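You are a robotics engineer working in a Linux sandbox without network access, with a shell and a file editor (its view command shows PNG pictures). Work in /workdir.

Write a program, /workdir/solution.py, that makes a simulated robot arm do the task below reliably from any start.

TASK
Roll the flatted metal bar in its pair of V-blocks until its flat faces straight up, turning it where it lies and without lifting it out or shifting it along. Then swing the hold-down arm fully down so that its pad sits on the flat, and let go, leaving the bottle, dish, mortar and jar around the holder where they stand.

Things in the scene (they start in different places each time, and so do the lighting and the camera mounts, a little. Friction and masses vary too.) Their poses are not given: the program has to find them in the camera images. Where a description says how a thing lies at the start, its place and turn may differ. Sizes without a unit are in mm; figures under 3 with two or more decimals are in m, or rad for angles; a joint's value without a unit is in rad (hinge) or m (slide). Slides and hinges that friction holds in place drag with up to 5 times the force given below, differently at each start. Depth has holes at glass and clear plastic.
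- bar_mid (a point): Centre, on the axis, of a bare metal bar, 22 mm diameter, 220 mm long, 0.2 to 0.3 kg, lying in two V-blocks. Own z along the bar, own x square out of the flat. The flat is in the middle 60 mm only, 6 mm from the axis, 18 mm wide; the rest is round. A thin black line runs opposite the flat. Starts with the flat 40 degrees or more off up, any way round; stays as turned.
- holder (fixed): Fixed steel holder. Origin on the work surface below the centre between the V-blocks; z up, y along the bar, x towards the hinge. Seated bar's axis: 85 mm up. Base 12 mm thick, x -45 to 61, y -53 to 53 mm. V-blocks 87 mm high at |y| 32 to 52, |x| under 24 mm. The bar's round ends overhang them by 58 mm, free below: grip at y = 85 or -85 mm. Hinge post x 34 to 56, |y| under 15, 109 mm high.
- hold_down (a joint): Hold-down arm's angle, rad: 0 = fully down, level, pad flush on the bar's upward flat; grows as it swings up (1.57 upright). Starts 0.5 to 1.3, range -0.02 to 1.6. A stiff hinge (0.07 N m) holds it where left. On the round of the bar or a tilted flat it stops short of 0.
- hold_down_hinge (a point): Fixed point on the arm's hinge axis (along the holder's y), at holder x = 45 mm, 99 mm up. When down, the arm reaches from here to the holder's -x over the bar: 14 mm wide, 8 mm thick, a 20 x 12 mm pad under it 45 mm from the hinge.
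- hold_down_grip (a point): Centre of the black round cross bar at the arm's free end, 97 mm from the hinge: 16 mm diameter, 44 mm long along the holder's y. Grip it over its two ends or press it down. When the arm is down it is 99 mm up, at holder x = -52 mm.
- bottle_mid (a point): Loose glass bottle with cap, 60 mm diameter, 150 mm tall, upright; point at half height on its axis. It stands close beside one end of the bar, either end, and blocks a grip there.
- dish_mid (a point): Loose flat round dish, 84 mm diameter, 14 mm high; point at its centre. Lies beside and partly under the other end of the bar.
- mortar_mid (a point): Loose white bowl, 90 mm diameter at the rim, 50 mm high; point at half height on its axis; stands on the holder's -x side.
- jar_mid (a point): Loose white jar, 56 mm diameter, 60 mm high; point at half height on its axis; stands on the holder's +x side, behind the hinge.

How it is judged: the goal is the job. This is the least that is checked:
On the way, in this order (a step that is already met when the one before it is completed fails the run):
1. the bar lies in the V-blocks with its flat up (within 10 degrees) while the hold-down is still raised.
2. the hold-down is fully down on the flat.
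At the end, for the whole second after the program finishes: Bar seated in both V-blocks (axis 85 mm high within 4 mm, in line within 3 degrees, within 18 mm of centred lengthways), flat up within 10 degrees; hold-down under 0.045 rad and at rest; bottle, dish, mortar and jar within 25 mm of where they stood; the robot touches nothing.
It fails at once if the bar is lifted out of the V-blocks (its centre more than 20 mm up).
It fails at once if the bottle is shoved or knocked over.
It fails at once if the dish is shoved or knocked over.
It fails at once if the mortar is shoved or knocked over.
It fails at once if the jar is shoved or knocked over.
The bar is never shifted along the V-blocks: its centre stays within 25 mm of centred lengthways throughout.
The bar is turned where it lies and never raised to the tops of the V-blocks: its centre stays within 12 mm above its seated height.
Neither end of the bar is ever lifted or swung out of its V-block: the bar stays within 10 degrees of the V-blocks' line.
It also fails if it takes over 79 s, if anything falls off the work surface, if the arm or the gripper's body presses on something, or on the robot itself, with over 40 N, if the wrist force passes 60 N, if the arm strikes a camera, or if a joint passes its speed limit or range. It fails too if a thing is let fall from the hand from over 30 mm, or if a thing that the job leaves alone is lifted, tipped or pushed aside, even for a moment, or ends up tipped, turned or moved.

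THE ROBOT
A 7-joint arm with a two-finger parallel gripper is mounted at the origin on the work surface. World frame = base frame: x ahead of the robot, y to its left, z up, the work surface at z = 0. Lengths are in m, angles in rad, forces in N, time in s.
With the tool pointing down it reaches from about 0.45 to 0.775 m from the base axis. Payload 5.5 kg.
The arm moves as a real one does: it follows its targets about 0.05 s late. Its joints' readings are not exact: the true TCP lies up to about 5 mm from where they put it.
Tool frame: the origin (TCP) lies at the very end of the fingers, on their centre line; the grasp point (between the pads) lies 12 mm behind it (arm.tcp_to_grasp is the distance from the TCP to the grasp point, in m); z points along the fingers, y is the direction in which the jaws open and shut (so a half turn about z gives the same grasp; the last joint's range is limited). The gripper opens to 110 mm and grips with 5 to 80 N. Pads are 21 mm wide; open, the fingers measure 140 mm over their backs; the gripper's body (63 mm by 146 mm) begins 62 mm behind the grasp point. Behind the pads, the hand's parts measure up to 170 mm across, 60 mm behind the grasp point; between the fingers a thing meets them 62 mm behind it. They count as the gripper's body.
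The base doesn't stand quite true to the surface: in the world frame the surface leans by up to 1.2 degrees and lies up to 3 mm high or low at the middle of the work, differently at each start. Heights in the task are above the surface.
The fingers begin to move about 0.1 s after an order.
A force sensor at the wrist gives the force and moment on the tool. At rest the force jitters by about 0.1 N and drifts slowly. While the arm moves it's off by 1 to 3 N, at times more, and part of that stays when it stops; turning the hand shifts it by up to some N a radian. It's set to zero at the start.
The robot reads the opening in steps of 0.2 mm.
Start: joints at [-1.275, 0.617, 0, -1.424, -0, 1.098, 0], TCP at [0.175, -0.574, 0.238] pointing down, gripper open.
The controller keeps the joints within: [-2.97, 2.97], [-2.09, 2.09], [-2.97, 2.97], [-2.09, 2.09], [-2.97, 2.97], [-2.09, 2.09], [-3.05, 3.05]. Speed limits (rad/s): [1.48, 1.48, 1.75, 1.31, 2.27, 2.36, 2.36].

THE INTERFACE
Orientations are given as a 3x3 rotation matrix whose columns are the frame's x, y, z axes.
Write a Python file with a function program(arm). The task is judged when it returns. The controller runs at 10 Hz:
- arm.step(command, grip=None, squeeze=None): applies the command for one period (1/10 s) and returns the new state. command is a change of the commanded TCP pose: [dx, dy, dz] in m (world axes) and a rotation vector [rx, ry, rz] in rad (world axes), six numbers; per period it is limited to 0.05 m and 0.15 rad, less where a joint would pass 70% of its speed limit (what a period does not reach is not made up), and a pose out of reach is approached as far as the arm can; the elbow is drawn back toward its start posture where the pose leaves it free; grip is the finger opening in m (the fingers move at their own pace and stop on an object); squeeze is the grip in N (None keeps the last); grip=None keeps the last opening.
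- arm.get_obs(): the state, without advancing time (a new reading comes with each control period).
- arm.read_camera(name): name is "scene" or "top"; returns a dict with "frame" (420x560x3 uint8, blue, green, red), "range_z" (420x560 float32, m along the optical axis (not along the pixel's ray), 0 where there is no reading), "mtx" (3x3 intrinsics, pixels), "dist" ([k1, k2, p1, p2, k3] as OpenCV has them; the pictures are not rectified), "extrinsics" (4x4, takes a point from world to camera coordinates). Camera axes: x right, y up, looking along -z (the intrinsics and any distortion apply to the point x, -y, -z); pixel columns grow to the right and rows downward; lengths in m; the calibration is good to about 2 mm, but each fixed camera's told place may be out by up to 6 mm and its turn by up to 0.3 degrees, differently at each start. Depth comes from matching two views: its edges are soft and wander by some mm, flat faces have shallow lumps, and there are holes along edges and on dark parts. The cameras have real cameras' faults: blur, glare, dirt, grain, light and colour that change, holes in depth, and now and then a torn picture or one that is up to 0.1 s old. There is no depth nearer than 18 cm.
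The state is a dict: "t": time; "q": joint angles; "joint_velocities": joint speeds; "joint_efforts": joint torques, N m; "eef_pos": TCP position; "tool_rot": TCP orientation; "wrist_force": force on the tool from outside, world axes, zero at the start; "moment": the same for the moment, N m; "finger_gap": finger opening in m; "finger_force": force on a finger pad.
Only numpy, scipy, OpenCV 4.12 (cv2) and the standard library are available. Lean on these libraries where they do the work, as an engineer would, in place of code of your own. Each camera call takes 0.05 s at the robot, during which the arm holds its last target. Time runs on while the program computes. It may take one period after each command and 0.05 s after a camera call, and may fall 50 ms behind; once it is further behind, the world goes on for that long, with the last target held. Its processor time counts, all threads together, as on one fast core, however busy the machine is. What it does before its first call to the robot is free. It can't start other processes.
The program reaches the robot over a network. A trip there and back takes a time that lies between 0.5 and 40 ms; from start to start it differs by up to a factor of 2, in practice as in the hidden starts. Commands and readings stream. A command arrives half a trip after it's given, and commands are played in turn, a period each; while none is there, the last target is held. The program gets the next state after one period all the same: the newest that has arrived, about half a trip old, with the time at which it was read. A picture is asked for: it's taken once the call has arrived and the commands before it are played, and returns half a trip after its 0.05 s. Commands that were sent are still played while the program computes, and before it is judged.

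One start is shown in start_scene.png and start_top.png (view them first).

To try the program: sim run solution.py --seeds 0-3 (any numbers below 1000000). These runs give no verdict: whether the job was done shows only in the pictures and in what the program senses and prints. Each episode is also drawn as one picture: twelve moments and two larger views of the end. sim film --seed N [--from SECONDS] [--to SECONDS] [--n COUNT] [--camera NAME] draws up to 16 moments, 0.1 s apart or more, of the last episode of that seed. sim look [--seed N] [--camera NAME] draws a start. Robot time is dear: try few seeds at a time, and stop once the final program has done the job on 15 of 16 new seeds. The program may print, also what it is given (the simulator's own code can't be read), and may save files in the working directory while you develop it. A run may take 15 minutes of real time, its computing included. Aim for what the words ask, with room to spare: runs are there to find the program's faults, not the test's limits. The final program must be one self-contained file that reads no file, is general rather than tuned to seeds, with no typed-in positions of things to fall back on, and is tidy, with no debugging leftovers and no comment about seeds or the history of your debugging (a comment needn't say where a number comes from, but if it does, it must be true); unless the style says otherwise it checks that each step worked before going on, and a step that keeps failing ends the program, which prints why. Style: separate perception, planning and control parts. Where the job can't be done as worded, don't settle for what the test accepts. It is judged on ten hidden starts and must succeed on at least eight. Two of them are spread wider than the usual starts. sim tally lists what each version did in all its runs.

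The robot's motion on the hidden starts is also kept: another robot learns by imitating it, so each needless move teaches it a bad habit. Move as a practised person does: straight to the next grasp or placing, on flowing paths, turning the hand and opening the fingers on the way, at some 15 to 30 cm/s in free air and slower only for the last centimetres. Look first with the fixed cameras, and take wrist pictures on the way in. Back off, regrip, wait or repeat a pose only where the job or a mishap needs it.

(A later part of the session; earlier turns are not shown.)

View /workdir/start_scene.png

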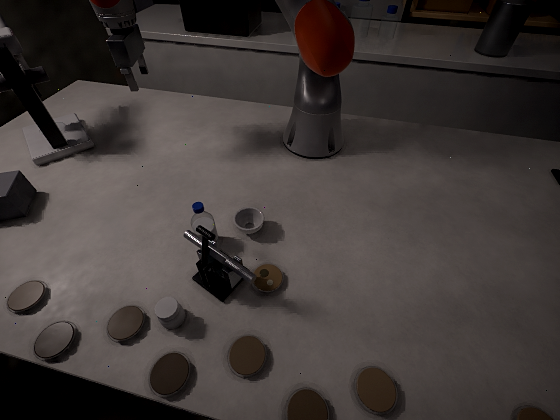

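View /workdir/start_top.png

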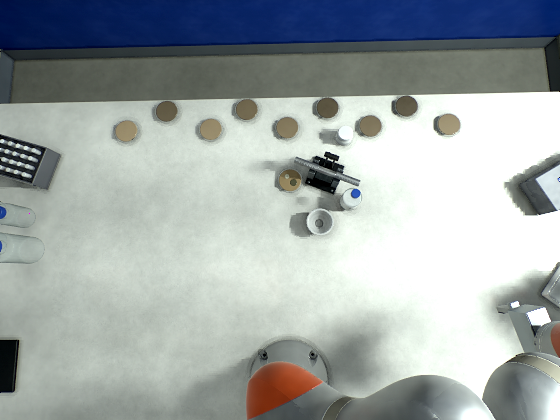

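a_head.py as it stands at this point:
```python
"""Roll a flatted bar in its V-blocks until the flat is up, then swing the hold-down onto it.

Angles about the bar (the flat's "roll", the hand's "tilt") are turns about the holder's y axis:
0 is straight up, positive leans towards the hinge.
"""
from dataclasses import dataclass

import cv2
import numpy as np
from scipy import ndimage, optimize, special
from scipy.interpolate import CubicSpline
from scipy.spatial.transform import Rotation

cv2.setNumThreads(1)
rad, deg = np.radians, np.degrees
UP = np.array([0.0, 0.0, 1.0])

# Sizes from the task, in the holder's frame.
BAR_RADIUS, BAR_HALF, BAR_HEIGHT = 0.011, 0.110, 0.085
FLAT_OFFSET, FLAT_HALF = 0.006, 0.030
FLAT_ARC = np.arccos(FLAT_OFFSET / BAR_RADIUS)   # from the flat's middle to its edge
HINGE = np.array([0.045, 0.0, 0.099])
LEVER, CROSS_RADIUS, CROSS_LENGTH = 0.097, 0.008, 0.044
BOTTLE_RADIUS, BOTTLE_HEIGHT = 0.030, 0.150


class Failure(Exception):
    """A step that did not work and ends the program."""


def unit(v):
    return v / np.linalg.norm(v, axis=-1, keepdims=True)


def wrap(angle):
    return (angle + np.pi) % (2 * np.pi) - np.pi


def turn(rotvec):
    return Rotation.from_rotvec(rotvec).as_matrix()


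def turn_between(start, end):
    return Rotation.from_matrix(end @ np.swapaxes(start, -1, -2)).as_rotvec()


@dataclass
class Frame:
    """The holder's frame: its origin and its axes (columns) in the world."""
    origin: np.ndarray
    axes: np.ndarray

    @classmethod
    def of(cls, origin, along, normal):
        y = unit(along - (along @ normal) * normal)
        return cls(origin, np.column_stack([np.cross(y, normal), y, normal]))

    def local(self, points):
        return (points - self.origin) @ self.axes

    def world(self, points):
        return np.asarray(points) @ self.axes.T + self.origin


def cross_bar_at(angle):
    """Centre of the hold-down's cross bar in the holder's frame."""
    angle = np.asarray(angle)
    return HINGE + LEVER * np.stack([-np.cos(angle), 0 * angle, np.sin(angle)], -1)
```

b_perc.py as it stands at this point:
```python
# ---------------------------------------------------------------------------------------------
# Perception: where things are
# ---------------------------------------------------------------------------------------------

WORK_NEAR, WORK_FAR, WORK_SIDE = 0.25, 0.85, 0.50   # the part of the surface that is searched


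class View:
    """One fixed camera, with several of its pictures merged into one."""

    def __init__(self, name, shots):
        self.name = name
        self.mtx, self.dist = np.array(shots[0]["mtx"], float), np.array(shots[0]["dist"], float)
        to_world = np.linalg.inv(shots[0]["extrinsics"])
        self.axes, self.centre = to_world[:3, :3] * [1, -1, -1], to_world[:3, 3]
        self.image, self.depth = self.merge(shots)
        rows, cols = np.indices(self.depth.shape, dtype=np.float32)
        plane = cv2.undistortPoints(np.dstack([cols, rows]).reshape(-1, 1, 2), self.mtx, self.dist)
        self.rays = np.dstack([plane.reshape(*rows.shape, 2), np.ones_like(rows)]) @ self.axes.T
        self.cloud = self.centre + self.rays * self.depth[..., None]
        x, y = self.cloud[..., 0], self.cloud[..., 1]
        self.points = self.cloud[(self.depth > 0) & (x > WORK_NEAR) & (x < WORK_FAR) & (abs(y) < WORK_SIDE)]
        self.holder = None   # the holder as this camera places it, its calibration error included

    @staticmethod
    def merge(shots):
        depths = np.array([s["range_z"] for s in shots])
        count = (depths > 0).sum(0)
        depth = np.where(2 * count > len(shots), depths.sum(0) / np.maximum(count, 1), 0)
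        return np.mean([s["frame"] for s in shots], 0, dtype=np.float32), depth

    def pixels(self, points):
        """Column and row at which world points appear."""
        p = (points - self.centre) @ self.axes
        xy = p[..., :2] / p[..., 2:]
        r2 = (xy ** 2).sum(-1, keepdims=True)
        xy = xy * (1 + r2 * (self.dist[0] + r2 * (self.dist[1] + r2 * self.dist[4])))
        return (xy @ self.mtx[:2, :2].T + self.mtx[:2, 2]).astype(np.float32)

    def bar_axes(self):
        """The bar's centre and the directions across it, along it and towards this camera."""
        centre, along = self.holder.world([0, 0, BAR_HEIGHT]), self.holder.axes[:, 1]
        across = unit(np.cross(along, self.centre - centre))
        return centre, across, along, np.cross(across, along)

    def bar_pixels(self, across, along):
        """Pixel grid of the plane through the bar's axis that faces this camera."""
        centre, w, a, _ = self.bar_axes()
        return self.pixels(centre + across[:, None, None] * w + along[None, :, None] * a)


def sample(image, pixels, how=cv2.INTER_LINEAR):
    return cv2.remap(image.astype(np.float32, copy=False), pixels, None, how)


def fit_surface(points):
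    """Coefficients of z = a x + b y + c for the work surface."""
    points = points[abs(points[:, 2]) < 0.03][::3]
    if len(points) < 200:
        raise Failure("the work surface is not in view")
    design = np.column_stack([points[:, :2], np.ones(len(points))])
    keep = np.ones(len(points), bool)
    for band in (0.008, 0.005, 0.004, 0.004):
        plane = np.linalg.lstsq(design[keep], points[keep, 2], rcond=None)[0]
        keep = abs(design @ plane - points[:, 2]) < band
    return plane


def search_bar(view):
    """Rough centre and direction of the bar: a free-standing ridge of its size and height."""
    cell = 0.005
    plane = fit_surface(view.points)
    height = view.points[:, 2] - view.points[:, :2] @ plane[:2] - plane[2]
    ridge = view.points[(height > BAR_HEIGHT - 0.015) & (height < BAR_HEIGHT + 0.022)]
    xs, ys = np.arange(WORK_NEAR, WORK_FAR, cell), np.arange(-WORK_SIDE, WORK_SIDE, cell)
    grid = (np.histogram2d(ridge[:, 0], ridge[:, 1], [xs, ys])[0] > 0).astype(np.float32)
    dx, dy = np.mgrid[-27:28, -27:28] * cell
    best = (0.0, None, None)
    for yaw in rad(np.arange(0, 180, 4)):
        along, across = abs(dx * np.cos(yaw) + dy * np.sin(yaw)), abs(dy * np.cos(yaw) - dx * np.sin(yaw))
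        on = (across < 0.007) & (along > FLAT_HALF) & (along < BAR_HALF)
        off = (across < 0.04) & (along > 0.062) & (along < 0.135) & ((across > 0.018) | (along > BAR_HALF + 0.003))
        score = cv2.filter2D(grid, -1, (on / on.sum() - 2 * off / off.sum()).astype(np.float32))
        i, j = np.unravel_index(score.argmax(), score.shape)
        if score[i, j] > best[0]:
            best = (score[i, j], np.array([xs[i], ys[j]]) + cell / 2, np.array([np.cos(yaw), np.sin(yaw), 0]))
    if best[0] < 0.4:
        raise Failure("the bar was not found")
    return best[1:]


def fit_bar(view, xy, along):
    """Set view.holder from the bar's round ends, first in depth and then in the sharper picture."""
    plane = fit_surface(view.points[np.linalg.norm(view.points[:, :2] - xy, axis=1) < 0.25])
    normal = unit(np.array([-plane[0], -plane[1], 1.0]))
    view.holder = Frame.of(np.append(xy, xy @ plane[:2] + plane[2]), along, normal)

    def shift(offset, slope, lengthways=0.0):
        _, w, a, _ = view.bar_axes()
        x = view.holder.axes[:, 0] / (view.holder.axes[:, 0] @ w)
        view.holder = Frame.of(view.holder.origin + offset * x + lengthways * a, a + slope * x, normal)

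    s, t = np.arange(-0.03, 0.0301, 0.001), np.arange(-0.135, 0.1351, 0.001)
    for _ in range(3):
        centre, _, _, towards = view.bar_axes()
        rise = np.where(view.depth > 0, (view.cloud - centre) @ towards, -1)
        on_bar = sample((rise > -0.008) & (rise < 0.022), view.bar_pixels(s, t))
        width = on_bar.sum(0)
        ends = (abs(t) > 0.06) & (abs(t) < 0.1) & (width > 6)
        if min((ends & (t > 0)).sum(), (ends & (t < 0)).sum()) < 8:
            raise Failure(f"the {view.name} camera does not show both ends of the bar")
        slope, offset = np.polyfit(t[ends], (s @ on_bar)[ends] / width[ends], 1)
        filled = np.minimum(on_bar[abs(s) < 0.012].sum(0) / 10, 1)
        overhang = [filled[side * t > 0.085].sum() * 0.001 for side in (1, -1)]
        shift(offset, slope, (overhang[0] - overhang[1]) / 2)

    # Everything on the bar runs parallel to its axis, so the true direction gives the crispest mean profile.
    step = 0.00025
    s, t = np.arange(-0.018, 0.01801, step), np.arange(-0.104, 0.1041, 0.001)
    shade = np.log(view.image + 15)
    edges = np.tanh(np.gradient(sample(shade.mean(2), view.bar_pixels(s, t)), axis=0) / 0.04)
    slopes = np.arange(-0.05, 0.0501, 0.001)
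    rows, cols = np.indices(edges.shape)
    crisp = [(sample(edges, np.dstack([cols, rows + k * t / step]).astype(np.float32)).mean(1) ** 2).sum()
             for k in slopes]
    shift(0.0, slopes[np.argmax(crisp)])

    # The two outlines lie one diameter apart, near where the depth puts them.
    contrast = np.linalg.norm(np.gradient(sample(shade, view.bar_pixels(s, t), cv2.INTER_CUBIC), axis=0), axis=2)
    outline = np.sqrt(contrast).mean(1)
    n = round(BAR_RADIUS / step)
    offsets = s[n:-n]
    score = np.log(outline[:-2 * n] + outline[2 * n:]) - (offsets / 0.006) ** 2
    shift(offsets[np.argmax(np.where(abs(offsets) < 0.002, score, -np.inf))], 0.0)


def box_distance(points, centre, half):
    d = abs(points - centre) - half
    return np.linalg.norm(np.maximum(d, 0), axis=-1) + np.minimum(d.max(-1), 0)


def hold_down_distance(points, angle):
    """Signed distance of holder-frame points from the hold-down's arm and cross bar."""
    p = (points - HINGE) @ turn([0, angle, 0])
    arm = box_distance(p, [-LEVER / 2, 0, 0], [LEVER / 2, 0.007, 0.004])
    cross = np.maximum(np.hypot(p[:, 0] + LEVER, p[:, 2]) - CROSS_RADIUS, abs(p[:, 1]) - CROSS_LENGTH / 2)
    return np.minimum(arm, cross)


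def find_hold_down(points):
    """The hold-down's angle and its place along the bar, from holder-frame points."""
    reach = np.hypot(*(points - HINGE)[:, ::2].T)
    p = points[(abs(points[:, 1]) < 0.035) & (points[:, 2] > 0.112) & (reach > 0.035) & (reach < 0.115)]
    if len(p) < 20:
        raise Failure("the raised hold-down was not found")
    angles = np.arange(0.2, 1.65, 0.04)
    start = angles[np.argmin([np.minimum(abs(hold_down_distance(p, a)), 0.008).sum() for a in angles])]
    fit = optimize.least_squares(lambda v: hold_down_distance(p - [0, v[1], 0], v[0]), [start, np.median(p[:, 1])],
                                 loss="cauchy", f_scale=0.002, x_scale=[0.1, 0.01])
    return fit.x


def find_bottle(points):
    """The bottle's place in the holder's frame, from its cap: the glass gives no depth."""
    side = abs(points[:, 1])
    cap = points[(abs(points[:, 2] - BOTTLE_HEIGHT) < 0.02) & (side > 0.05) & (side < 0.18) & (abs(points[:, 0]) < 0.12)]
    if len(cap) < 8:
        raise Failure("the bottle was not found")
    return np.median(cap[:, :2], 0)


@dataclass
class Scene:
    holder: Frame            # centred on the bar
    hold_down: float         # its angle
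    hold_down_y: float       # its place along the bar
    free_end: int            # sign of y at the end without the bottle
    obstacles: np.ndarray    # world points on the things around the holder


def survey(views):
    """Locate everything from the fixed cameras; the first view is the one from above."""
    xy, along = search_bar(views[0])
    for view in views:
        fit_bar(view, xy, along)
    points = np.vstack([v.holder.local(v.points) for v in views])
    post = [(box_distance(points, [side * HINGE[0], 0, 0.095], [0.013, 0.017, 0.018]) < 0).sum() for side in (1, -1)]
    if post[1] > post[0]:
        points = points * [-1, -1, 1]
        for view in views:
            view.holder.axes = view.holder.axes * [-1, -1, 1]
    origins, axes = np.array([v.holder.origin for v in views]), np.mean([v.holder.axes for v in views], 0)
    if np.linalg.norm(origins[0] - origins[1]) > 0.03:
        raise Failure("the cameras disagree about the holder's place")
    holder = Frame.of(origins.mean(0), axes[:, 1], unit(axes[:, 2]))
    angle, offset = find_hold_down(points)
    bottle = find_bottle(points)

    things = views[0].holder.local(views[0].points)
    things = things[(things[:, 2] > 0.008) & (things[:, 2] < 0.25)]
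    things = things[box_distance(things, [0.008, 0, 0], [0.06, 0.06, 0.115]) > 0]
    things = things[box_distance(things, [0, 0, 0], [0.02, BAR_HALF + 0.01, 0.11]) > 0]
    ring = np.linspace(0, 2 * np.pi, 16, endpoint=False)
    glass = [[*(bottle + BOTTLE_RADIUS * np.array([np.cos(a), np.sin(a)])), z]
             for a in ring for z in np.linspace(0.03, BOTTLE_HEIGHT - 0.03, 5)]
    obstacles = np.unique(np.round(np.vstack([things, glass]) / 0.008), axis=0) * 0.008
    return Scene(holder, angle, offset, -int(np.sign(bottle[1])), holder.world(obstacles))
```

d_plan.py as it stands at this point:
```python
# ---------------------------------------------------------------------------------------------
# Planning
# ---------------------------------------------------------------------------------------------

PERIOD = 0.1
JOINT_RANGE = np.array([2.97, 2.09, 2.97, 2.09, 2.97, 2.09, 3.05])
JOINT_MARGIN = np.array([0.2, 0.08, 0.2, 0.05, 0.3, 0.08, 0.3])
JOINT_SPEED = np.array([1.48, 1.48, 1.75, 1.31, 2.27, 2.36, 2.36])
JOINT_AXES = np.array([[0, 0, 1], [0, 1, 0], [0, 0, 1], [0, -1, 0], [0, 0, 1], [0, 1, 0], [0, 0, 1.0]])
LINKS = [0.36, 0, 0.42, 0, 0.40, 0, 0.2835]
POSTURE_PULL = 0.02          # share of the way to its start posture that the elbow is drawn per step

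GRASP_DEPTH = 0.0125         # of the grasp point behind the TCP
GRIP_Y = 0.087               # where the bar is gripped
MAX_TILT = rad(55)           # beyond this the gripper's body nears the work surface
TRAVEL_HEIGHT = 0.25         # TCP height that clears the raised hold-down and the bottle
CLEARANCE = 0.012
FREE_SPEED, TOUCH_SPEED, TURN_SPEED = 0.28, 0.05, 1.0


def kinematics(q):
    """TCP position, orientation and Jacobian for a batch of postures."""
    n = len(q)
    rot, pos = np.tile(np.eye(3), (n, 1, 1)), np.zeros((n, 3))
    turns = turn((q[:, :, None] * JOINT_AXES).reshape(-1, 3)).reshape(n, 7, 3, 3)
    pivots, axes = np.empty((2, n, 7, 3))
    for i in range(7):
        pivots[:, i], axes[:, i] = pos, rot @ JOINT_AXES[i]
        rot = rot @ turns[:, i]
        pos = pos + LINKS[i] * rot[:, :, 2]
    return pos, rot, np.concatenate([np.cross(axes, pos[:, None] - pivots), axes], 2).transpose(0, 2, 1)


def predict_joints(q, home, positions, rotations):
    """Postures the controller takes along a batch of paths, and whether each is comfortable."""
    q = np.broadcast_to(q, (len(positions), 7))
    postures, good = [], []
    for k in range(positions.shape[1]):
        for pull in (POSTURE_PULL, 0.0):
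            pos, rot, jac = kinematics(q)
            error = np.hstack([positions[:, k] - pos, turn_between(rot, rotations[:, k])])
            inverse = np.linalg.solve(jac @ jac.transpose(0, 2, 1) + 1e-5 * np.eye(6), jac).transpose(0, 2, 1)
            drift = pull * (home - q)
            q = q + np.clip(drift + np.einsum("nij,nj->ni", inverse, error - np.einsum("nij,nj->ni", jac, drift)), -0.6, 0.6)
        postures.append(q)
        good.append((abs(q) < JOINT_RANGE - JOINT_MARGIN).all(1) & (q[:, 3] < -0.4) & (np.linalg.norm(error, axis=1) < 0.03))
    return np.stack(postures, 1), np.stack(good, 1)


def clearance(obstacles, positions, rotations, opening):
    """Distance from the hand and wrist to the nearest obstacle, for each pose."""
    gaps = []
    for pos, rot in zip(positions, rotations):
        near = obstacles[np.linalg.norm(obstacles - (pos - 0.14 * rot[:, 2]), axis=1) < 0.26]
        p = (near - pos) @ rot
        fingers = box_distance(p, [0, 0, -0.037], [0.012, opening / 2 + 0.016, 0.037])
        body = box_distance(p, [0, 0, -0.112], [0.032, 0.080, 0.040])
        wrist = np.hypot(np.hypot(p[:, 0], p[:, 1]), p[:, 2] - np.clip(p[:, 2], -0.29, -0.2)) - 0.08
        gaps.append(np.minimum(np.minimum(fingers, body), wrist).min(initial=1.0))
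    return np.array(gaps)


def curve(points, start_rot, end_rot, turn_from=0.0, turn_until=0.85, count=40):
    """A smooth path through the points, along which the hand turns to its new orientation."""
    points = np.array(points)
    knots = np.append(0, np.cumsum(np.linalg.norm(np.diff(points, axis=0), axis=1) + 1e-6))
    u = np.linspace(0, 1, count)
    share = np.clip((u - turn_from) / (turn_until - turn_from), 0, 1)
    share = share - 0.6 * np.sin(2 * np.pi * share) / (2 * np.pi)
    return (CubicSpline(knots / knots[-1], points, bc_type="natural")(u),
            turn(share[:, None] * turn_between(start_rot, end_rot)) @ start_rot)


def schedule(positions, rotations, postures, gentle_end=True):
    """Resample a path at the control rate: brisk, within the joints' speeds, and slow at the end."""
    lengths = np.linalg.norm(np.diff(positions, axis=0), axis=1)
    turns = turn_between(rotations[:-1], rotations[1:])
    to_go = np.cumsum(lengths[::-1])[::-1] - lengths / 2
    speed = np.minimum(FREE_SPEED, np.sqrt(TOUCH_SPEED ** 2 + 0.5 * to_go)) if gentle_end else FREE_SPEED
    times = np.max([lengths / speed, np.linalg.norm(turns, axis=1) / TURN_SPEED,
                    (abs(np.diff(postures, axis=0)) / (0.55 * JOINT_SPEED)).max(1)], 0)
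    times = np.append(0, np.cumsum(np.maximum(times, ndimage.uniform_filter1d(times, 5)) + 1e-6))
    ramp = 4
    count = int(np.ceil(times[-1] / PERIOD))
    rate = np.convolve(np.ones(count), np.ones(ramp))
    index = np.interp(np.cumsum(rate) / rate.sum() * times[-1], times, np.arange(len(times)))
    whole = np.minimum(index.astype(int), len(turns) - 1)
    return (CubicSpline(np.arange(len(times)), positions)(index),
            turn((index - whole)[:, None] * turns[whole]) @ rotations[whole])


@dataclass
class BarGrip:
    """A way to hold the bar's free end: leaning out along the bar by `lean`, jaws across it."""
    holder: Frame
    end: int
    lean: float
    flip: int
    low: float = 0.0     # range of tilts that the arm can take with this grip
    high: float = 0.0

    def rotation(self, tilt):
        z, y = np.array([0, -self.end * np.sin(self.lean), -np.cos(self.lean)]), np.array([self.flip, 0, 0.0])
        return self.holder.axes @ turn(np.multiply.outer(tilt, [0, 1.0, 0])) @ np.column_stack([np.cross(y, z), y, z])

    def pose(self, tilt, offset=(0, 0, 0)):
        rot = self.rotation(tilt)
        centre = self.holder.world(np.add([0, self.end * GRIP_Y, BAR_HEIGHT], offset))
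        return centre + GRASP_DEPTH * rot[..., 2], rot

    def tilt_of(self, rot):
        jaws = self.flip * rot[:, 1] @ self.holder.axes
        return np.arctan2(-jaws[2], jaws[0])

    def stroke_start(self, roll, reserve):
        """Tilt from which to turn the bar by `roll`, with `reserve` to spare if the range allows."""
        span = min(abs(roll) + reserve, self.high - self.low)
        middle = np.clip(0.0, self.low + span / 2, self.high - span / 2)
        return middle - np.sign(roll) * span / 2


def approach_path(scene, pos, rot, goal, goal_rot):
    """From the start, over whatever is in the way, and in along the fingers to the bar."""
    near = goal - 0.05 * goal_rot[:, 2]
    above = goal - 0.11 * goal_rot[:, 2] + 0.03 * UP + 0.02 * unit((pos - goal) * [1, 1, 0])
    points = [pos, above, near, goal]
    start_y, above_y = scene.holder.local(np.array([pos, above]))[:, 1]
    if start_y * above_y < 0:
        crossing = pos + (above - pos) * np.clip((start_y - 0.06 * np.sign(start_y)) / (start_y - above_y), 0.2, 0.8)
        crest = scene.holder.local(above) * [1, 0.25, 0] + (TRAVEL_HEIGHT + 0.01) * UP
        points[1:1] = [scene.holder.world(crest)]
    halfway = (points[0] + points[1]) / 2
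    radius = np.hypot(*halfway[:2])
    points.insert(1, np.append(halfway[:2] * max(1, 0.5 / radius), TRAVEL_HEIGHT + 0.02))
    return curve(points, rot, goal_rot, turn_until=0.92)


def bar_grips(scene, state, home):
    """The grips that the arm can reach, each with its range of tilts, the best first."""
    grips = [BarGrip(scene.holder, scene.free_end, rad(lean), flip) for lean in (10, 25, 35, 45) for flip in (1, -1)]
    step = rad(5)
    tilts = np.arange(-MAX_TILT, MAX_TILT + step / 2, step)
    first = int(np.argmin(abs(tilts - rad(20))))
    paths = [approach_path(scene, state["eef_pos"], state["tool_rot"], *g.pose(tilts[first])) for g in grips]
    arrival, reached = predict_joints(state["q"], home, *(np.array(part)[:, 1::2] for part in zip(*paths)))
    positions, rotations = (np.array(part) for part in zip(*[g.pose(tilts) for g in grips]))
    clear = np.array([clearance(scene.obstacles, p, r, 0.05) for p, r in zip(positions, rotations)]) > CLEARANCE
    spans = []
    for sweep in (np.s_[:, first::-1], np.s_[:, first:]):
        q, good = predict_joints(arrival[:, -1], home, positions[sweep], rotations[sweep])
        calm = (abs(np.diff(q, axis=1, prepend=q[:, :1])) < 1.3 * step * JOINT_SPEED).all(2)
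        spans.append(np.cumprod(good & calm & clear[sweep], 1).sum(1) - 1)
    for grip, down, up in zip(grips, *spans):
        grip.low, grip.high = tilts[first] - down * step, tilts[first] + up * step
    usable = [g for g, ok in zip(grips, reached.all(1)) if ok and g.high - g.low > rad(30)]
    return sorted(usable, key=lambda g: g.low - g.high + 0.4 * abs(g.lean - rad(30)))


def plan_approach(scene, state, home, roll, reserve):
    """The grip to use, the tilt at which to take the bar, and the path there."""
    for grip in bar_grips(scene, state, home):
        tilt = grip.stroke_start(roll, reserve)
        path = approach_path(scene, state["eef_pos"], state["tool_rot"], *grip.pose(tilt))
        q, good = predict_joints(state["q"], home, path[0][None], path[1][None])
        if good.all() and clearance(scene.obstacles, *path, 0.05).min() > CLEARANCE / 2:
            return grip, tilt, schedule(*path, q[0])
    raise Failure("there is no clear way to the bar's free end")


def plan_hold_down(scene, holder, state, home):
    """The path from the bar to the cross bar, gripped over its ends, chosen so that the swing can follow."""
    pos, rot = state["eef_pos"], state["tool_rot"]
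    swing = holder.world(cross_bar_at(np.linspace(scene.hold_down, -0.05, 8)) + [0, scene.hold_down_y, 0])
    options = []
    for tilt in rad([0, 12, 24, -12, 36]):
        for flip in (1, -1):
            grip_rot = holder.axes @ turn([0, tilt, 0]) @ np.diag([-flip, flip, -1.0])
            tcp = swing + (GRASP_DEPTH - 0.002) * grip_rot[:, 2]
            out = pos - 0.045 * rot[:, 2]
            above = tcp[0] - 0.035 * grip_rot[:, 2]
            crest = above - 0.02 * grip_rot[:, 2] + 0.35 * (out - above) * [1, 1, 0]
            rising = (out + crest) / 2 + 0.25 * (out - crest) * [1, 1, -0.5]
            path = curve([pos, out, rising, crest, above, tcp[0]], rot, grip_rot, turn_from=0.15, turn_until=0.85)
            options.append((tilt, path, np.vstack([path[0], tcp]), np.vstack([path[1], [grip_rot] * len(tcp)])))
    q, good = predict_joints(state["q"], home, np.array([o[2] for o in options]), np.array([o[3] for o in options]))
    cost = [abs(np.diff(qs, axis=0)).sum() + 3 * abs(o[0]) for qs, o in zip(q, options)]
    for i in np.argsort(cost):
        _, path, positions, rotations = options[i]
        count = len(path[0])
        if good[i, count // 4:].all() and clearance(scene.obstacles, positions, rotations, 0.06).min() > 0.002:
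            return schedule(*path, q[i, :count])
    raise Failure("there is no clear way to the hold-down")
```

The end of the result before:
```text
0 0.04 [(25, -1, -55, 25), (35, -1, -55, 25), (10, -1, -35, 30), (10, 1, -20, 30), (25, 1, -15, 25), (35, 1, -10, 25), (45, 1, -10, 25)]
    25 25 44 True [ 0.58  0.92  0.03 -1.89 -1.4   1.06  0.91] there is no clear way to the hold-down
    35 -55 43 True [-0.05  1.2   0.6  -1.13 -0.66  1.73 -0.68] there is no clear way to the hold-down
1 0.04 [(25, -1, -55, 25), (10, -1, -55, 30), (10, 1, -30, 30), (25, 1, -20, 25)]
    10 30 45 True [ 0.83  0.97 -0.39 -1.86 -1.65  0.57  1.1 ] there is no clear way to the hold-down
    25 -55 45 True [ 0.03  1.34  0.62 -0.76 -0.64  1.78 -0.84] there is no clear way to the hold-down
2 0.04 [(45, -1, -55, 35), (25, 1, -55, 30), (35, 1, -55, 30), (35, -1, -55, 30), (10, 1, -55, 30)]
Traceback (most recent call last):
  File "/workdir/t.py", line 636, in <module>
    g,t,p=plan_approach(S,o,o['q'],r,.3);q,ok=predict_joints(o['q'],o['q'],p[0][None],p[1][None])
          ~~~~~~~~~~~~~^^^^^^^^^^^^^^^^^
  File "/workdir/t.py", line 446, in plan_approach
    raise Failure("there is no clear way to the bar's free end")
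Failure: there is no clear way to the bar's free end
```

```bash
cd /workdir; cat a_head.py b_perc.py d_plan.py e_ctl.py > t.py; cat >> t.py <<'E'
import pickle,time
np.set_printoptions(precision=2,suppress=True,linewidth=200)
for k in (0,2):
    d=pickle.load(open(f'data/c{k}.pkl','rb'));V=[View(n,d[n][:4]) for n in ('top','scene')];S=survey(V);o=d['obs']
    g=bar_grips(S,o,o['q'])[0];tl=rad(np.arange(-55,56,10));print(clearance(S.obstacles,*g.pose(tl),.05)*1000)
    L=S.holder.local(S.obstacles);print((L[(abs(L[:,0])<.1)&(L[:,1]*S.free_end>0)&(L[:,1]*S.free_end<.15)&(L[:,2]>.02)]*1000).round().astype(int).tolist())
    path=approach_path(S,o['eef_pos'],o['tool_rot'],*g.pose(g.high));q,ok=predict_joints(o['q'],o['q'],path[0][None],path[1][None]);print(np.c_[q[0],ok[0],S.holder.local(path[0]),clearance(S.obstacles,*path,.05)*1000][::3])
E
OMP_NUM_THREADS=1 OPENBLAS_NUM_THREADS=1 python3 t.py
```

```text
[29.43 29.37 30.65 32.86 33.59 30.86 26.73 21.35 14.96  9.17  7.81  9.63]
[[-40, 80, 24], [-8, 0, 160], [-8, 0, 184], [-8, 8, 160], [-8, 8, 168], [-8, 8, 176], [-8, 8, 184], [-8, 16, 120], [-8, 16, 144], [-8, 16, 152], [-8, 16, 160], [-8, 16, 168], [-8, 16, 176], [-8, 24, 144], [0, 0, 184], [0, 8, 176], [0, 16, 160], [0, 24, 120], [0, 24, 136], [0, 120, 24], [8, 0, 144], [16, 0, 136], [24, 0, 136], [24, 64, 24], [24, 80, 24], [24, 80, 40], [24, 88, 24], [24, 88, 40], [24, 96, 32], [24, 104, 24], [24, 112, 24], [32, 0, 120], [40, 0, 120]]
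[[  -1.28    0.62    0.     -1.42    0.      1.1     0.      1.     -0.04   -0.64    0.24 1000.  ]
 [  -1.18    0.56    0.03   -1.5    -0.03    1.1     0.05    1.     -0.01   -0.58    0.24 1000.  ]
 [  -1.08    0.53    0.07   -1.55   -0.06    1.13    0.07    1.      0.01   -0.51    0.25 1000.  ]
 [  -0.99    0.51    0.12   -1.55   -0.09    1.2     0.06    1.      0.03   -0.44    0.25 1000.  ]
 [  -0.9     0.52    0.19   -1.53   -0.13    1.29   -0.01    1.      0.04   -0.37    0.26 1000.  ]
 [  -0.8     0.55    0.27   -1.49   -0.18    1.41   -0.13    1.      0.05   -0.3     0.27 1000.  ]
 [  -0.7     0.59    0.35   -1.44   -0.23    1.53   -0.27    1.      0.05   -0.23    0.28 1000.  ]
 [  -0.59    0.64    0.44   -1.38   -0.29    1.64   -0.41    1.      0.04   -0.16    0.29 1000.  ]
 [  -0.46    0.7     0.51   -1.31   -0.34    1.72   -0.52    1.      0.04   -0.09    0.29  113.67]
 [  -0.33    0.79    0.56   -1.22   -0.39    1.79   -0.61    1.      0.04   -0.02    0.28   93.88]
 [  -0.19    0.91    0.58   -1.09   -0.43    1.84   -0.67    1.      0.04    0.05    0.25   88.81]
 [  -0.08    1.04    0.58   -0.98   -0.47    1.84   -0.73    1.      0.04    0.11    0.2    93.26]
 [  -0.06    1.1     0.57   -1.05   -0.5     1.73   -0.76    1.      0.02    0.11    0.14   74.96]
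 [  -0.1     1.12    0.54   -1.21   -0.51    1.56   -0.73    1.     -0.      0.08    0.07   14.96]]
[16.65 27.34 31.32 36.06 41.79 45.32 41.92 37.52 32.62 28.14 24.25 20.93]
[[-56, -136, 24], [16, -16, 168], [16, -16, 184], [16, -16, 192], [16, -8, 176], [16, -8, 184], [16, -8, 192], [16, 0, 168], [16, 0, 176], [24, -112, 24], [24, -112, 32], [24, -16, 176], [24, -8, 176], [32, -64, 24], [32, -8, 152], [32, -8, 168], [72, -24, 24]]
[[  -1.27    0.62    0.     -1.42    0.      1.1    -0.      1.     -0.68   -0.54    0.24 1000.  ]
 [  -1.23    0.55    0.05   -1.52    0.02    1.1    -0.02    1.     -0.62   -0.51    0.24 1000.  ]
 [  -1.2     0.5     0.11   -1.59    0.05    1.13   -0.07    1.     -0.56   -0.47    0.25 1000.  ]
 [  -1.18    0.48    0.19   -1.61    0.09    1.19   -0.18    1.     -0.5    -0.44    0.26 1000.  ]
 [  -1.16    0.52    0.29   -1.58    0.13    1.28   -0.34    1.     -0.43   -0.41    0.26 1000.  ]
 [  -1.11    0.61    0.41   -1.5     0.16    1.39   -0.52    1.     -0.36   -0.37    0.27 1000.  ]
 [  -1.02    0.76    0.52   -1.35    0.14    1.54   -0.7     1.     -0.29   -0.34    0.27 1000.  ]
 [  -0.87    0.94    0.62   -1.12    0.1     1.71   -0.86    1.     -0.21   -0.31    0.27 1000.  ]
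 [  -0.67    1.14    0.68   -0.82    0.04    1.91   -1.03    1.     -0.13   -0.28    0.27 1000.  ]
 [  -0.43    1.35    0.71   -0.4    -0.01    2.14   -1.19    0.     -0.06   -0.25    0.25 1000.  ]
 [  -0.2     1.54    0.69    0.01   -0.04    2.35   -1.35    0.     -0.01   -0.21    0.22 1000.  ]
 [  -0.13    1.53    0.75   -0.12   -0.04    2.26   -1.39    0.      0.02   -0.17    0.18  141.53]
 [  -0.08    1.65    0.78   -0.05   -0.16    2.24   -1.55    0.      0.02   -0.13    0.12   70.18]
 [   0.13    1.89    0.77    0.45   -0.15    2.41   -1.62    0.     -0.01   -0.08    0.08   28.14]]
```

```bash
cd /workdir; cat > ed.py <<'E'
import re
def sub(f,a,b):
    s=open(f).read();assert s.count(a)==1,(f,a,s.count(a));open(f,'w').write(s.replace(a,b))
def between(f,a,b,new):
    s=open(f).read();i=s.index(a);j=s.index(b,i) if b else len(s);open(f,'w').write(s[:i]+new+s[j:])
E
python3 - <<'E'
from ed import *
sub('a_head.py','import CubicSpline','import CubicSpline, PchipInterpolator')
between('b_perc.py','    things = views[0].holder.local','    ring =','''    # Soft depth edges trail points through the air; only those on even patches are real.
    top = views[0]
    even = (top.depth > 0) & (cv2.morphologyEx(top.depth.astype(np.float32), cv2.MORPH_GRADIENT, np.ones((3, 3))) < 0.03)
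    things = top.holder.local(top.cloud[even & (top.cloud[..., 0] > WORK_NEAR) & (top.cloud[..., 0] < 2 * WORK_FAR)])
    things = things[(things[:, 2] > 0.009) & (things[:, 2] < TALLEST) & (np.hypot(*things[:, :2].T) < 0.5)]
    things = things[box_distance(things, [0.008, 0, 0], [0.06, 0.065, 0.115]) > 0]
    things = things[box_distance(things, [0, 0, 0], [0.035, BAR_HALF + 0.02, 0.11]) > 0]
''')
sub('b_perc.py','that is searched\n','that is searched\nTALLEST = 0.21                                      # anything higher is the robot itself\n')
between('d_plan.py','def curve','def schedule','''def curve(waypoints, count=40):
    """A smooth path through (position, orientation) waypoints; an orientation may be left as None."""
    points = np.array([pos for pos, _ in waypoints])
    knots = np.append(0, np.cumsum(np.linalg.norm(np.diff(points, axis=0), axis=1) + 1e-6))
    given = [k for k, (_, rot) in enumerate(waypoints) if rot is not None]
    middle = waypoints[given[len(given) // 2]][1]
    turns = PchipInterpolator(knots[given], [turn_between(middle, waypoints[k][1]) for k in given])
    u = np.linspace(0, knots[-1], count)
    return CubicSpline(knots, points, bc_type="natural")(u), turn(turns(u)) @ middle


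''')
sub('d_plan.py','    def tilt_of','''    def standoff(self, tilt, distance, offset=(0, 0, 0)):
        """The pose drawn back from the bar, the hand straightening so that the wrist only rises."""
        wrist = LINKS[-1] * np.cos(self.lean)
        tilt = np.arcsin(np.sin(tilt) * wrist / (wrist + distance))
        return self.pose(tilt, np.add(offset, distance * np.array([np.sin(tilt), 0.2 * self.end, np.cos(tilt)])))

    def tilt_of''')
between('d_plan.py','def approach_path','def bar_grips','''def approach_path(grip, tilt, state):
    """From the start, over whatever is in the way, and down onto the bar."""
    start = state["eef_pos"]
    above, above_rot = grip.standoff(tilt, 0.11)
    start_y, above_y = grip.holder.local(np.array([start, above]))[:, 1]
    waypoints = [(above + 0.025 * unit((start - above) * [1, 1, 0]), above_rot), grip.standoff(tilt, 0.045), grip.pose(tilt)]
    if start_y * above_y < 0:
        waypoints.insert(0, (grip.holder.world(grip.holder.local(above) * [1, 0, 0] + TRAVEL_HEIGHT * UP), None))
    halfway = (start + waypoints[0][0])[:2] / 2
    halfway = np.append(halfway * max(1, 0.5 / np.linalg.norm(halfway)), TRAVEL_HEIGHT + 0.02)
    return curve([(start, state["tool_rot"]), (halfway, None), *waypoints])


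''')
sub('d_plan.py','approach_path(scene, state["eef_pos"], state["tool_rot"], *g.pose(tilts[first]))','approach_path(g, tilts[first], state)')
sub('d_plan.py','approach_path(scene, state["eef_pos"], state["tool_rot"], *grip.pose(tilt))','approach_path(grip, tilt, state)')
between('d_plan.py','def plan_hold_down','    q, good = predict_joints(state["q"], home, np.array([o[2]','''def plan_hold_down(scene, grip, axis_offset, state, home):
    """The path from the bar to the cross bar, gripped over its ends, chosen so that the swing can follow."""
    holder = grip.holder
    leaving = [(state["eef_pos"], state["tool_rot"]), grip.standoff(grip.tilt_of(state["tool_rot"]), 0.04, axis_offset)]
    swing = holder.world(cross_bar_at(np.linspace(scene.hold_down, -0.05, 8)) + axis_offset + [0, scene.hold_down_y, 0])
    options = []
    for tilt in rad([0, 12, 24, -12, 36]):
        for flip in (1, -1):
            rot = holder.axes @ turn([0, tilt, 0]) @ np.diag([-flip, flip, -1.0])
            tcp = swing + (GRASP_DEPTH - 0.002) * rot[:, 2]
            above = tcp[0] - 0.032 * rot[:, 2]
            beside = above + 0.7 * (leaving[1][0] - above) * [1, 1, 0] - 0.004 * UP
            crest = above + 0.2 * (beside - above) + 0.016 * UP
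            path = curve([*leaving, (beside, None), (crest, rot), (above, rot), (tcp[0], rot)])
            options.append((tilt, path, np.vstack([path[0], tcp]), np.vstack([path[1], [rot] * len(tcp)])))
''')
E
cat > t2.py <<'E'
import pickle,time
np.set_printoptions(precision=2,suppress=True,linewidth=200)
for k in range(10):
    d=pickle.load(open(f'data/c{k}.pkl','rb'));V=[View(n,d[n][:4]) for n in ('top','scene')];S=survey(V);o=d['obs'];t0=time.process_time()
    G=bar_grips(S,o,o['q']);print(k,'%.2f'%(time.process_time()-t0),[(round(deg(g.lean)),g.flip,round(deg(g.low)),round(deg(g.high))) for g in G])
    for r in (-2,2):
        g,t,p=plan_approach(S,o,o['q'],r,.3);q,ok=predict_joints(o['q'],o['q'],p[0][None],p[1][None])
        e=g.low if r<0 else g.high
        q2,ok2=predict_joints(q[0,-1],o['q'],*[x[None] for x in g.pose(np.linspace(t,e,20))])
        P,R=g.pose(e)
        try:h=plan_hold_down(S,g,np.zeros(3),dict(eef_pos=P,tool_rot=R,q=q2[0,-1]),o['q']);hs=(len(h[0]),round(deg(np.arccos(-h[1][-1][2,2]))),clearance(S.obstacles,*h,.068)[:-8].min().round(3))
        except Failure as ex:hs=ex
        print('   ',round(deg(g.lean)),round(deg(t)),len(p[0]),ok2.all(),q2[0,-1],hs)
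E
cat a_head.py b_perc.py d_plan.py e_ctl.py t2.py > t.py;OMP_NUM_THREADS=1 OPENBLAS_NUM_THREADS=1 python3 t.py
```

```text
0 0.04 [(25, -1, -55, 50), (35, -1, -55, 45), (45, -1, -55, 35), (10, -1, -35, 50), (10, 1, -20, 50), (25, 1, -10, 50), (35, 1, -10, 45), (45, 1, -10, 40)]
    25 50 44 True [ 0.62  0.92 -0.03 -1.89 -1.37  1.02  0.9 ] there is no clear way to the hold-down
    35 -55 43 False [-0.03  1.38  0.61 -0.85 -0.56  2.02 -0.93] there is no clear way to the hold-down
1 0.04 [(25, -1, -55, 35), (10, -1, -55, 40), (35, -1, -55, 30), (45, -1, -55, 20), (10, 1, -25, 40), (25, 1, -20, 35), (35, 1, -15, 30), (45, 1, -15, 25)]
    25 35 46 True [ 0.67  1.02 -0.14 -1.65 -1.3   0.93  0.71] there is no clear way to the hold-down
    25 -55 45 True [ 0.07  1.46  0.61 -0.5  -0.59  1.99 -0.98] there is no clear way to the hold-down
2 0.04 [(45, 1, -55, 35), (45, -1, -55, 35), (25, 1, -55, 30), (35, 1, -55, 30), (10, 1, -55, 30)]
    45 35 42 True [-0.77  1.34  0.81 -1.55  0.56  0.68 -0.17] there is no clear way to the hold-down
    45 -55 40 True [-0.06  1.53  0.18 -0.42  0.39  1.99  1.46] there is no clear way to the hold-down
3 0.04 [(45, -1, -55, 55), (35, 1, -55, 50), (35, -1, -55, 50), (45, 1, -55, 50), (25, 1, -50, 50), (25, -1, -50, 50), (10, 1, -30, 50), (10, -1, -30, 50)]
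    45 55 45 True [-1.41  1.64  1.19 -1.8  -0.37  0.49 -2.69] there is no clear way to the hold-down
    35 -55 34 True [-0.26  1.39 -0.01 -0.72  0.38  1.97  1.48] there is no clear way to the hold-down
4 0.04 [(45, 1, -55, 55), (45, -1, -55, 55), (35, 1, -45, 55), (35, -1, -45, 55), (25, -1, -35, 55), (25, 1, -35, 50), (10, 1, -30, 50), (10, -1, -30, 50)]
    45 55 33 True [-1.51  1.48  1.07 -1.96  0.88  0.07 -0.55] there is no clear way to the hold-down
    45 -55 32 True [-0.56  1.39  0.05 -0.81  0.65  1.88  1.74] there is no clear way to the hold-down
5 0.04 [(25, -1, -55, 40), (35, -1, -55, 40), (45, -1, -55, 35), (10, 1, -30, 50), (10, -1, -30, 45), (25, 1, -20, 45), (35, 1, -15, 40), (45, 1, -10, 40)]
    25 40 48 True [ 0.66  0.92 -0.02 -1.93 -1.68  0.94  0.94] there is no clear way to the hold-down
    35 -55 47 True [ 0.17  1.4   0.56 -0.75 -0.73  2.01 -1.1 ] there is no clear way to the hold-down
6 0.04 [(45, 1, -5, 55), (45, -1, -5, 55), (35, 1, 0, 55), (35, -1, 0, 55), (25, 1, 5, 55), (25, -1, 5, 55), (10, 1, 5, 55), (10, -1, 5, 55)]
    45 55 33 True [-0.92  0.85  0.39 -2.01  0.76  0.73  0.48] there is no clear way to the hold-down
    45 -5 32 True [-0.55  1.16  0.09 -1.42  0.53  1.6   1.47] there is no clear way to the hold-down
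7 0.04 [(25, -1, -55, 35), (35, -1, -55, 30), (10, -1, -55, 35), (45, -1, -55, 25), (10, 1, -30, 35), (25, 1, -20, 35), (35, 1, -20, 30), (45, 1, -15, 25)]
    25 35 48 True [ 0.72  0.99 -0.14 -1.72 -1.45  0.87  0.77] there is no clear way to the hold-down
    25 -55 47 True [ 0.16  1.47  0.61 -0.49 -0.65  2.   -1.08] there is no clear way to the hold-down
8 0.04 [(45, 1, -55, 55), (45, -1, -55, 55), (35, 1, -40, 55), (35, -1, -40, 55), (25, 1, -20, 55), (25, -1, -20, 55), (10, 1, -10, 55), (10, -1, -10, 55)]
    45 55 37 True [-1.2   1.26  0.79 -1.94  0.6   0.6  -0.42] there is no clear way to the hold-down
    45 -55 34 True [-0.23  1.3   0.04 -1.05  0.37  1.88  1.44] there is no clear way to the hold-down
9 0.04 [(25, 1, -20, 50), (10, 1, -30, 45), (35, 1, -15, 50), (45, 1, -10, 55), (10, -1, -20, 45)]
    25 50 45 True [ 0.71  0.83 -0.4  -1.83 -0.62  0.36  2.43] there is no clear way to the hold-down
    25 -20 42 True [ 0.32  1.41  0.09 -0.66 -0.46  1.97  1.52] there is no clear way to the hold-down
```

```bash
cd /workdir; python3 - <<'E'
from ed import *
sub('b_perc.py','''    things = things[box_distance(things, [0, 0, 0], [0.035''','''    things = things[box_distance(things, [0, 0, 0], [0.065, 0.04, TALLEST]) > 0]
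    things = things[box_distance(things, [0, 0, 0], [0.035''')
sub('d_plan.py','(q[:, 3] < -0.4) & (np.linalg.norm(error, axis=1) < 0.03))','(q[:, 3] < -0.4) & (q[:, 5] > 0.3)\n                    & (np.linalg.norm(error, axis=1) < 0.03))')
E
cat a_head.py b_perc.py d_plan.py e_ctl.py t2.py > t.py;OMP_NUM_THREADS=1 OPENBLAS_NUM_THREADS=1 python3 t.py
cat > x_col.py <<'E'
import pickle
class Rec:
    def __init__(s,arm):s.arm=arm;s.log=[];s.tag=''
    def get_obs(s):return s.arm.get_obs()
    def read_camera(s,n):return s.arm.read_camera(n)
    def step(s,c,g=None,q=None):
        o=s.arm.step(c,g,q);s.log.append(dict(o,tag=s.tag,cmd=c,g=g));return o
def program(arm):
    arm=Rec(arm);hand=Hand(arm);D={'obs':hand.state,'log':arm.log,'pics':[]}
    for n in ('top','scene'):D[n]=[arm.read_camera(n) for i in range(4)]
    V=[View(n,D[n]) for n in ('top','scene')];S=survey(V);sg=1 if int(S.holder.origin[0]*1e4)%2 else -1
    def pic(tag):
        p=dict(roll=R.turned,tilt=R.tilt,tag=tag,t=hand.state['t'])
        for v in V:
            c=arm.read_camera(v.name);u=v.pixels(v.bar_axes()[0]).astype(int);s=np.s_[u[1]-70:u[1]+70,u[0]-70:u[0]+70];p[v.name]=(s,c['frame'][s].copy(),c['range_z'][s].copy())
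        D['pics'].append(p)
    try:
        grip,tilt,path=plan_approach(S,hand.state,hand.home,sg*3.,0);print(S.holder.origin,deg([grip.lean,grip.low,grip.high]),grip.flip,grip.end,sg)
        arm.tag='go';hand.follow(*path,grip=BAR_OPENING);R=Roller(hand,grip,tilt);end=grip.high if sg>0 else grip.low
        while True:
            arm.tag='take';R.take();pic('taken');arm.tag='roll'
            for goal in np.linspace(tilt,end,int(abs(end-tilt)/rad(11))+1)[1:]:
                while abs(R.tilt-goal)>.002 or abs(R.speed)>.01:R.advance(goal);arm.log[-1]['off']=R.offsets.copy();arm.log[-1]['F']=hand.force@S.holder.axes
                pic('roll')
                if abs(R.turned)>rad(365):break
            arm.tag='open';R.let_go();pic('open');print(deg(R.turned).round(),R.offsets*1e3,hand.state['t'])
            if abs(R.turned)>rad(365) or hand.state['t']>62:break
            arm.tag='back';R.swing_back(tilt)
    except Failure as e:print('FAIL',e)
    pickle.dump(D,open('data/f%.3f_%.3f.pkl'%tuple(S.holder.origin[:2]),'wb'))
E
cat a_head.py b_perc.py d_plan.py e_ctl.py x_col.py > col.py; sim run col.py --seeds 1-1
```

```text
0 0.04 [(25, -1, -55, 50), (35, -1, -55, 45), (45, -1, -55, 35), (10, -1, -35, 50), (10, 1, -20, 50), (25, 1, -10, 50), (35, 1, -10, 45), (45, 1, -10, 40)]
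    25 50 44 True [ 0.62  0.92 -0.03 -1.89 -1.37  1.02  0.9 ] (27, 1, np.float64(0.023))
    35 -55 43 False [-0.03  1.38  0.61 -0.85 -0.56  2.02 -0.93] (29, 12, np.float64(0.038))
1 0.04 [(25, -1, -55, 35), (10, -1, -55, 40), (35, -1, -55, 30), (45, -1, -55, 20), (10, 1, -25, 40), (25, 1, -20, 35), (35, 1, -15, 30), (45, 1, -15, 25)]
    25 35 46 True [ 0.67  1.02 -0.14 -1.65 -1.3   0.93  0.71] (27, 1, np.float64(0.026))
    25 -55 45 True [ 0.07  1.46  0.61 -0.5  -0.59  1.99 -0.98] (27, 24, np.float64(0.067))
2 0.04 [(45, 1, -55, 35), (45, -1, -55, 35), (35, 1, -55, 30), (25, 1, -35, 30), (10, 1, -25, 30)]
    45 35 42 True [-0.77  1.34  0.81 -1.55  0.56  0.68 -0.17] (27, 1, np.float64(0.022))
    45 -55 40 True [-0.06  1.53  0.18 -0.42  0.39  1.99  1.46] (30, 1, np.float64(0.064))
3 0.04 [(45, -1, -55, 55), (45, 1, -55, 50), (35, 1, -45, 50), (35, -1, -40, 50), (25, 1, -25, 50), (25, -1, -25, 50), (10, 1, -15, 50), (10, -1, -15, 50)]
    45 55 45 True [-1.41  1.64  1.19 -1.8  -0.37  0.49 -2.69] (27, 1, np.float64(0.024))
    45 -55 34 True [-0.34  1.4   0.07 -0.75  0.45  1.95  1.52] (30, 11, np.float64(0.058))
4 0.04 [(45, 1, -40, 55), (45, -1, -30, 55), (35, 1, -25, 55), (35, -1, -20, 55), (25, 1, -20, 50), (25, -1, -15, 55), (10, 1, -15, 50), (10, -1, -15, 50)]
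    45 55 33 False [-1.28  1.16  0.83 -1.9   0.95  0.3  -0.16] (28, 1, np.float64(0.028))
    45 -40 32 True [-0.57  1.39  0.07 -0.81  0.63  1.88  1.75] (31, 13, np.float64(0.038))
5 0.04 [(25, -1, -55, 40), (35, -1, -55, 40), (45, -1, -55, 35), (10, -1, -30, 45), (25, 1, -20, 45), (10, 1, -20, 50), (35, 1, -15, 40), (45, 1, -10, 40)]
    25 40 48 True [ 0.66  0.92 -0.02 -1.93 -1.68  0.94  0.94] (27, 1, np.float64(0.025))
    35 -55 47 True [ 0.17  1.4   0.56 -0.75 -0.73  2.01 -1.1 ] (28, 25, np.float64(0.063))
6 0.04 [(45, 1, -5, 55), (45, -1, -5, 55), (35, 1, 0, 55), (35, -1, 0, 55), (25, 1, 5, 55), (25, -1, 5, 55), (10, 1, 5, 55), (10, -1, 5, 55)]
    45 55 33 True [-0.92  0.85  0.39 -2.01  0.76  0.73  0.48] (27, 12, np.float64(0.054))
    45 -5 32 True [-0.55  1.16  0.09 -1.42  0.53  1.6   1.47] (30, 24, np.float64(0.054))
7 0.04 [(25, -1, -55, 35), (35, -1, -55, 30), (10, -1, -55, 35), (45, -1, -55, 25), (10, 1, -30, 35), (25, 1, -20, 35), (35, 1, -20, 30), (45, 1, -15, 25)]
    25 35 48 True [ 0.72  0.99 -0.14 -1.72 -1.45  0.87  0.77] (27, 1, np.float64(0.026))
    25 -55 47 True [ 0.16  1.47  0.61 -0.49 -0.65  2.   -1.08] (27, 24, np.float64(0.057))
8 0.04 [(45, 1, -55, 55), (45, -1, -55, 55), (35, 1, -40, 55), (35, -1, -40, 55), (25, 1, -20, 55), (25, -1, -20, 55), (10, 1, -10, 55), (10, -1, -10, 55)]
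    45 55 37 True [-1.2   1.26  0.79 -1.94  0.6   0.6  -0.42] (28, 12, np.float64(0.024))
    45 -55 34 True [-0.23  1.3   0.04 -1.05  0.37  1.88  1.44] (30, 24, np.float64(0.055))
9 0.04 [(25, 1, -20, 50), (35, 1, -15, 50), (45, 1, -10, 55), (10, -1, -20, 45), (10, 1, -15, 45)]
    25 50 45 True [ 0.71  0.83 -0.4  -1.83 -0.62  0.36  2.43] (26, 1, np.float64(0.043))
    25 -20 42 True [ 0.32  1.41  0.09 -0.66 -0.46  1.97  1.52] (26, 25, np.float64(0.047))
seed 1: ran (55.11 s, 0.31 s of it while the program computed)
  peaks (forces smoothed over 0.04 s; joint_speed as a share of its limit): {'wrist_N': 4.98, 'joint_speed': 0.62}
  printed:
    [ 0.57720569  0.19210464 -0.00225914] [ 45. -55.  35.] 1 -1 -1
    -90.0 [-0.37329265  1.99896024  1.07176607 -1.34267416] 14.5667
    -180.0 [-0.0870159   1.39435402  0.98420062 -0.88666764] 26.1083
    -270.0 [ 0.05920178  1.19973213  0.88016268 -0.72710251] 37.65
    -360.0 [ 0.09843473  1.16481989  0.83910451 -0.71809428] 49.1917
    -371.0 [ 0.20854883  1.10565569  0.89406824 -0.90446946] 53.7083
seed 1 drawn, picture: /workdir/pics/film_12_1.png
1 run
```

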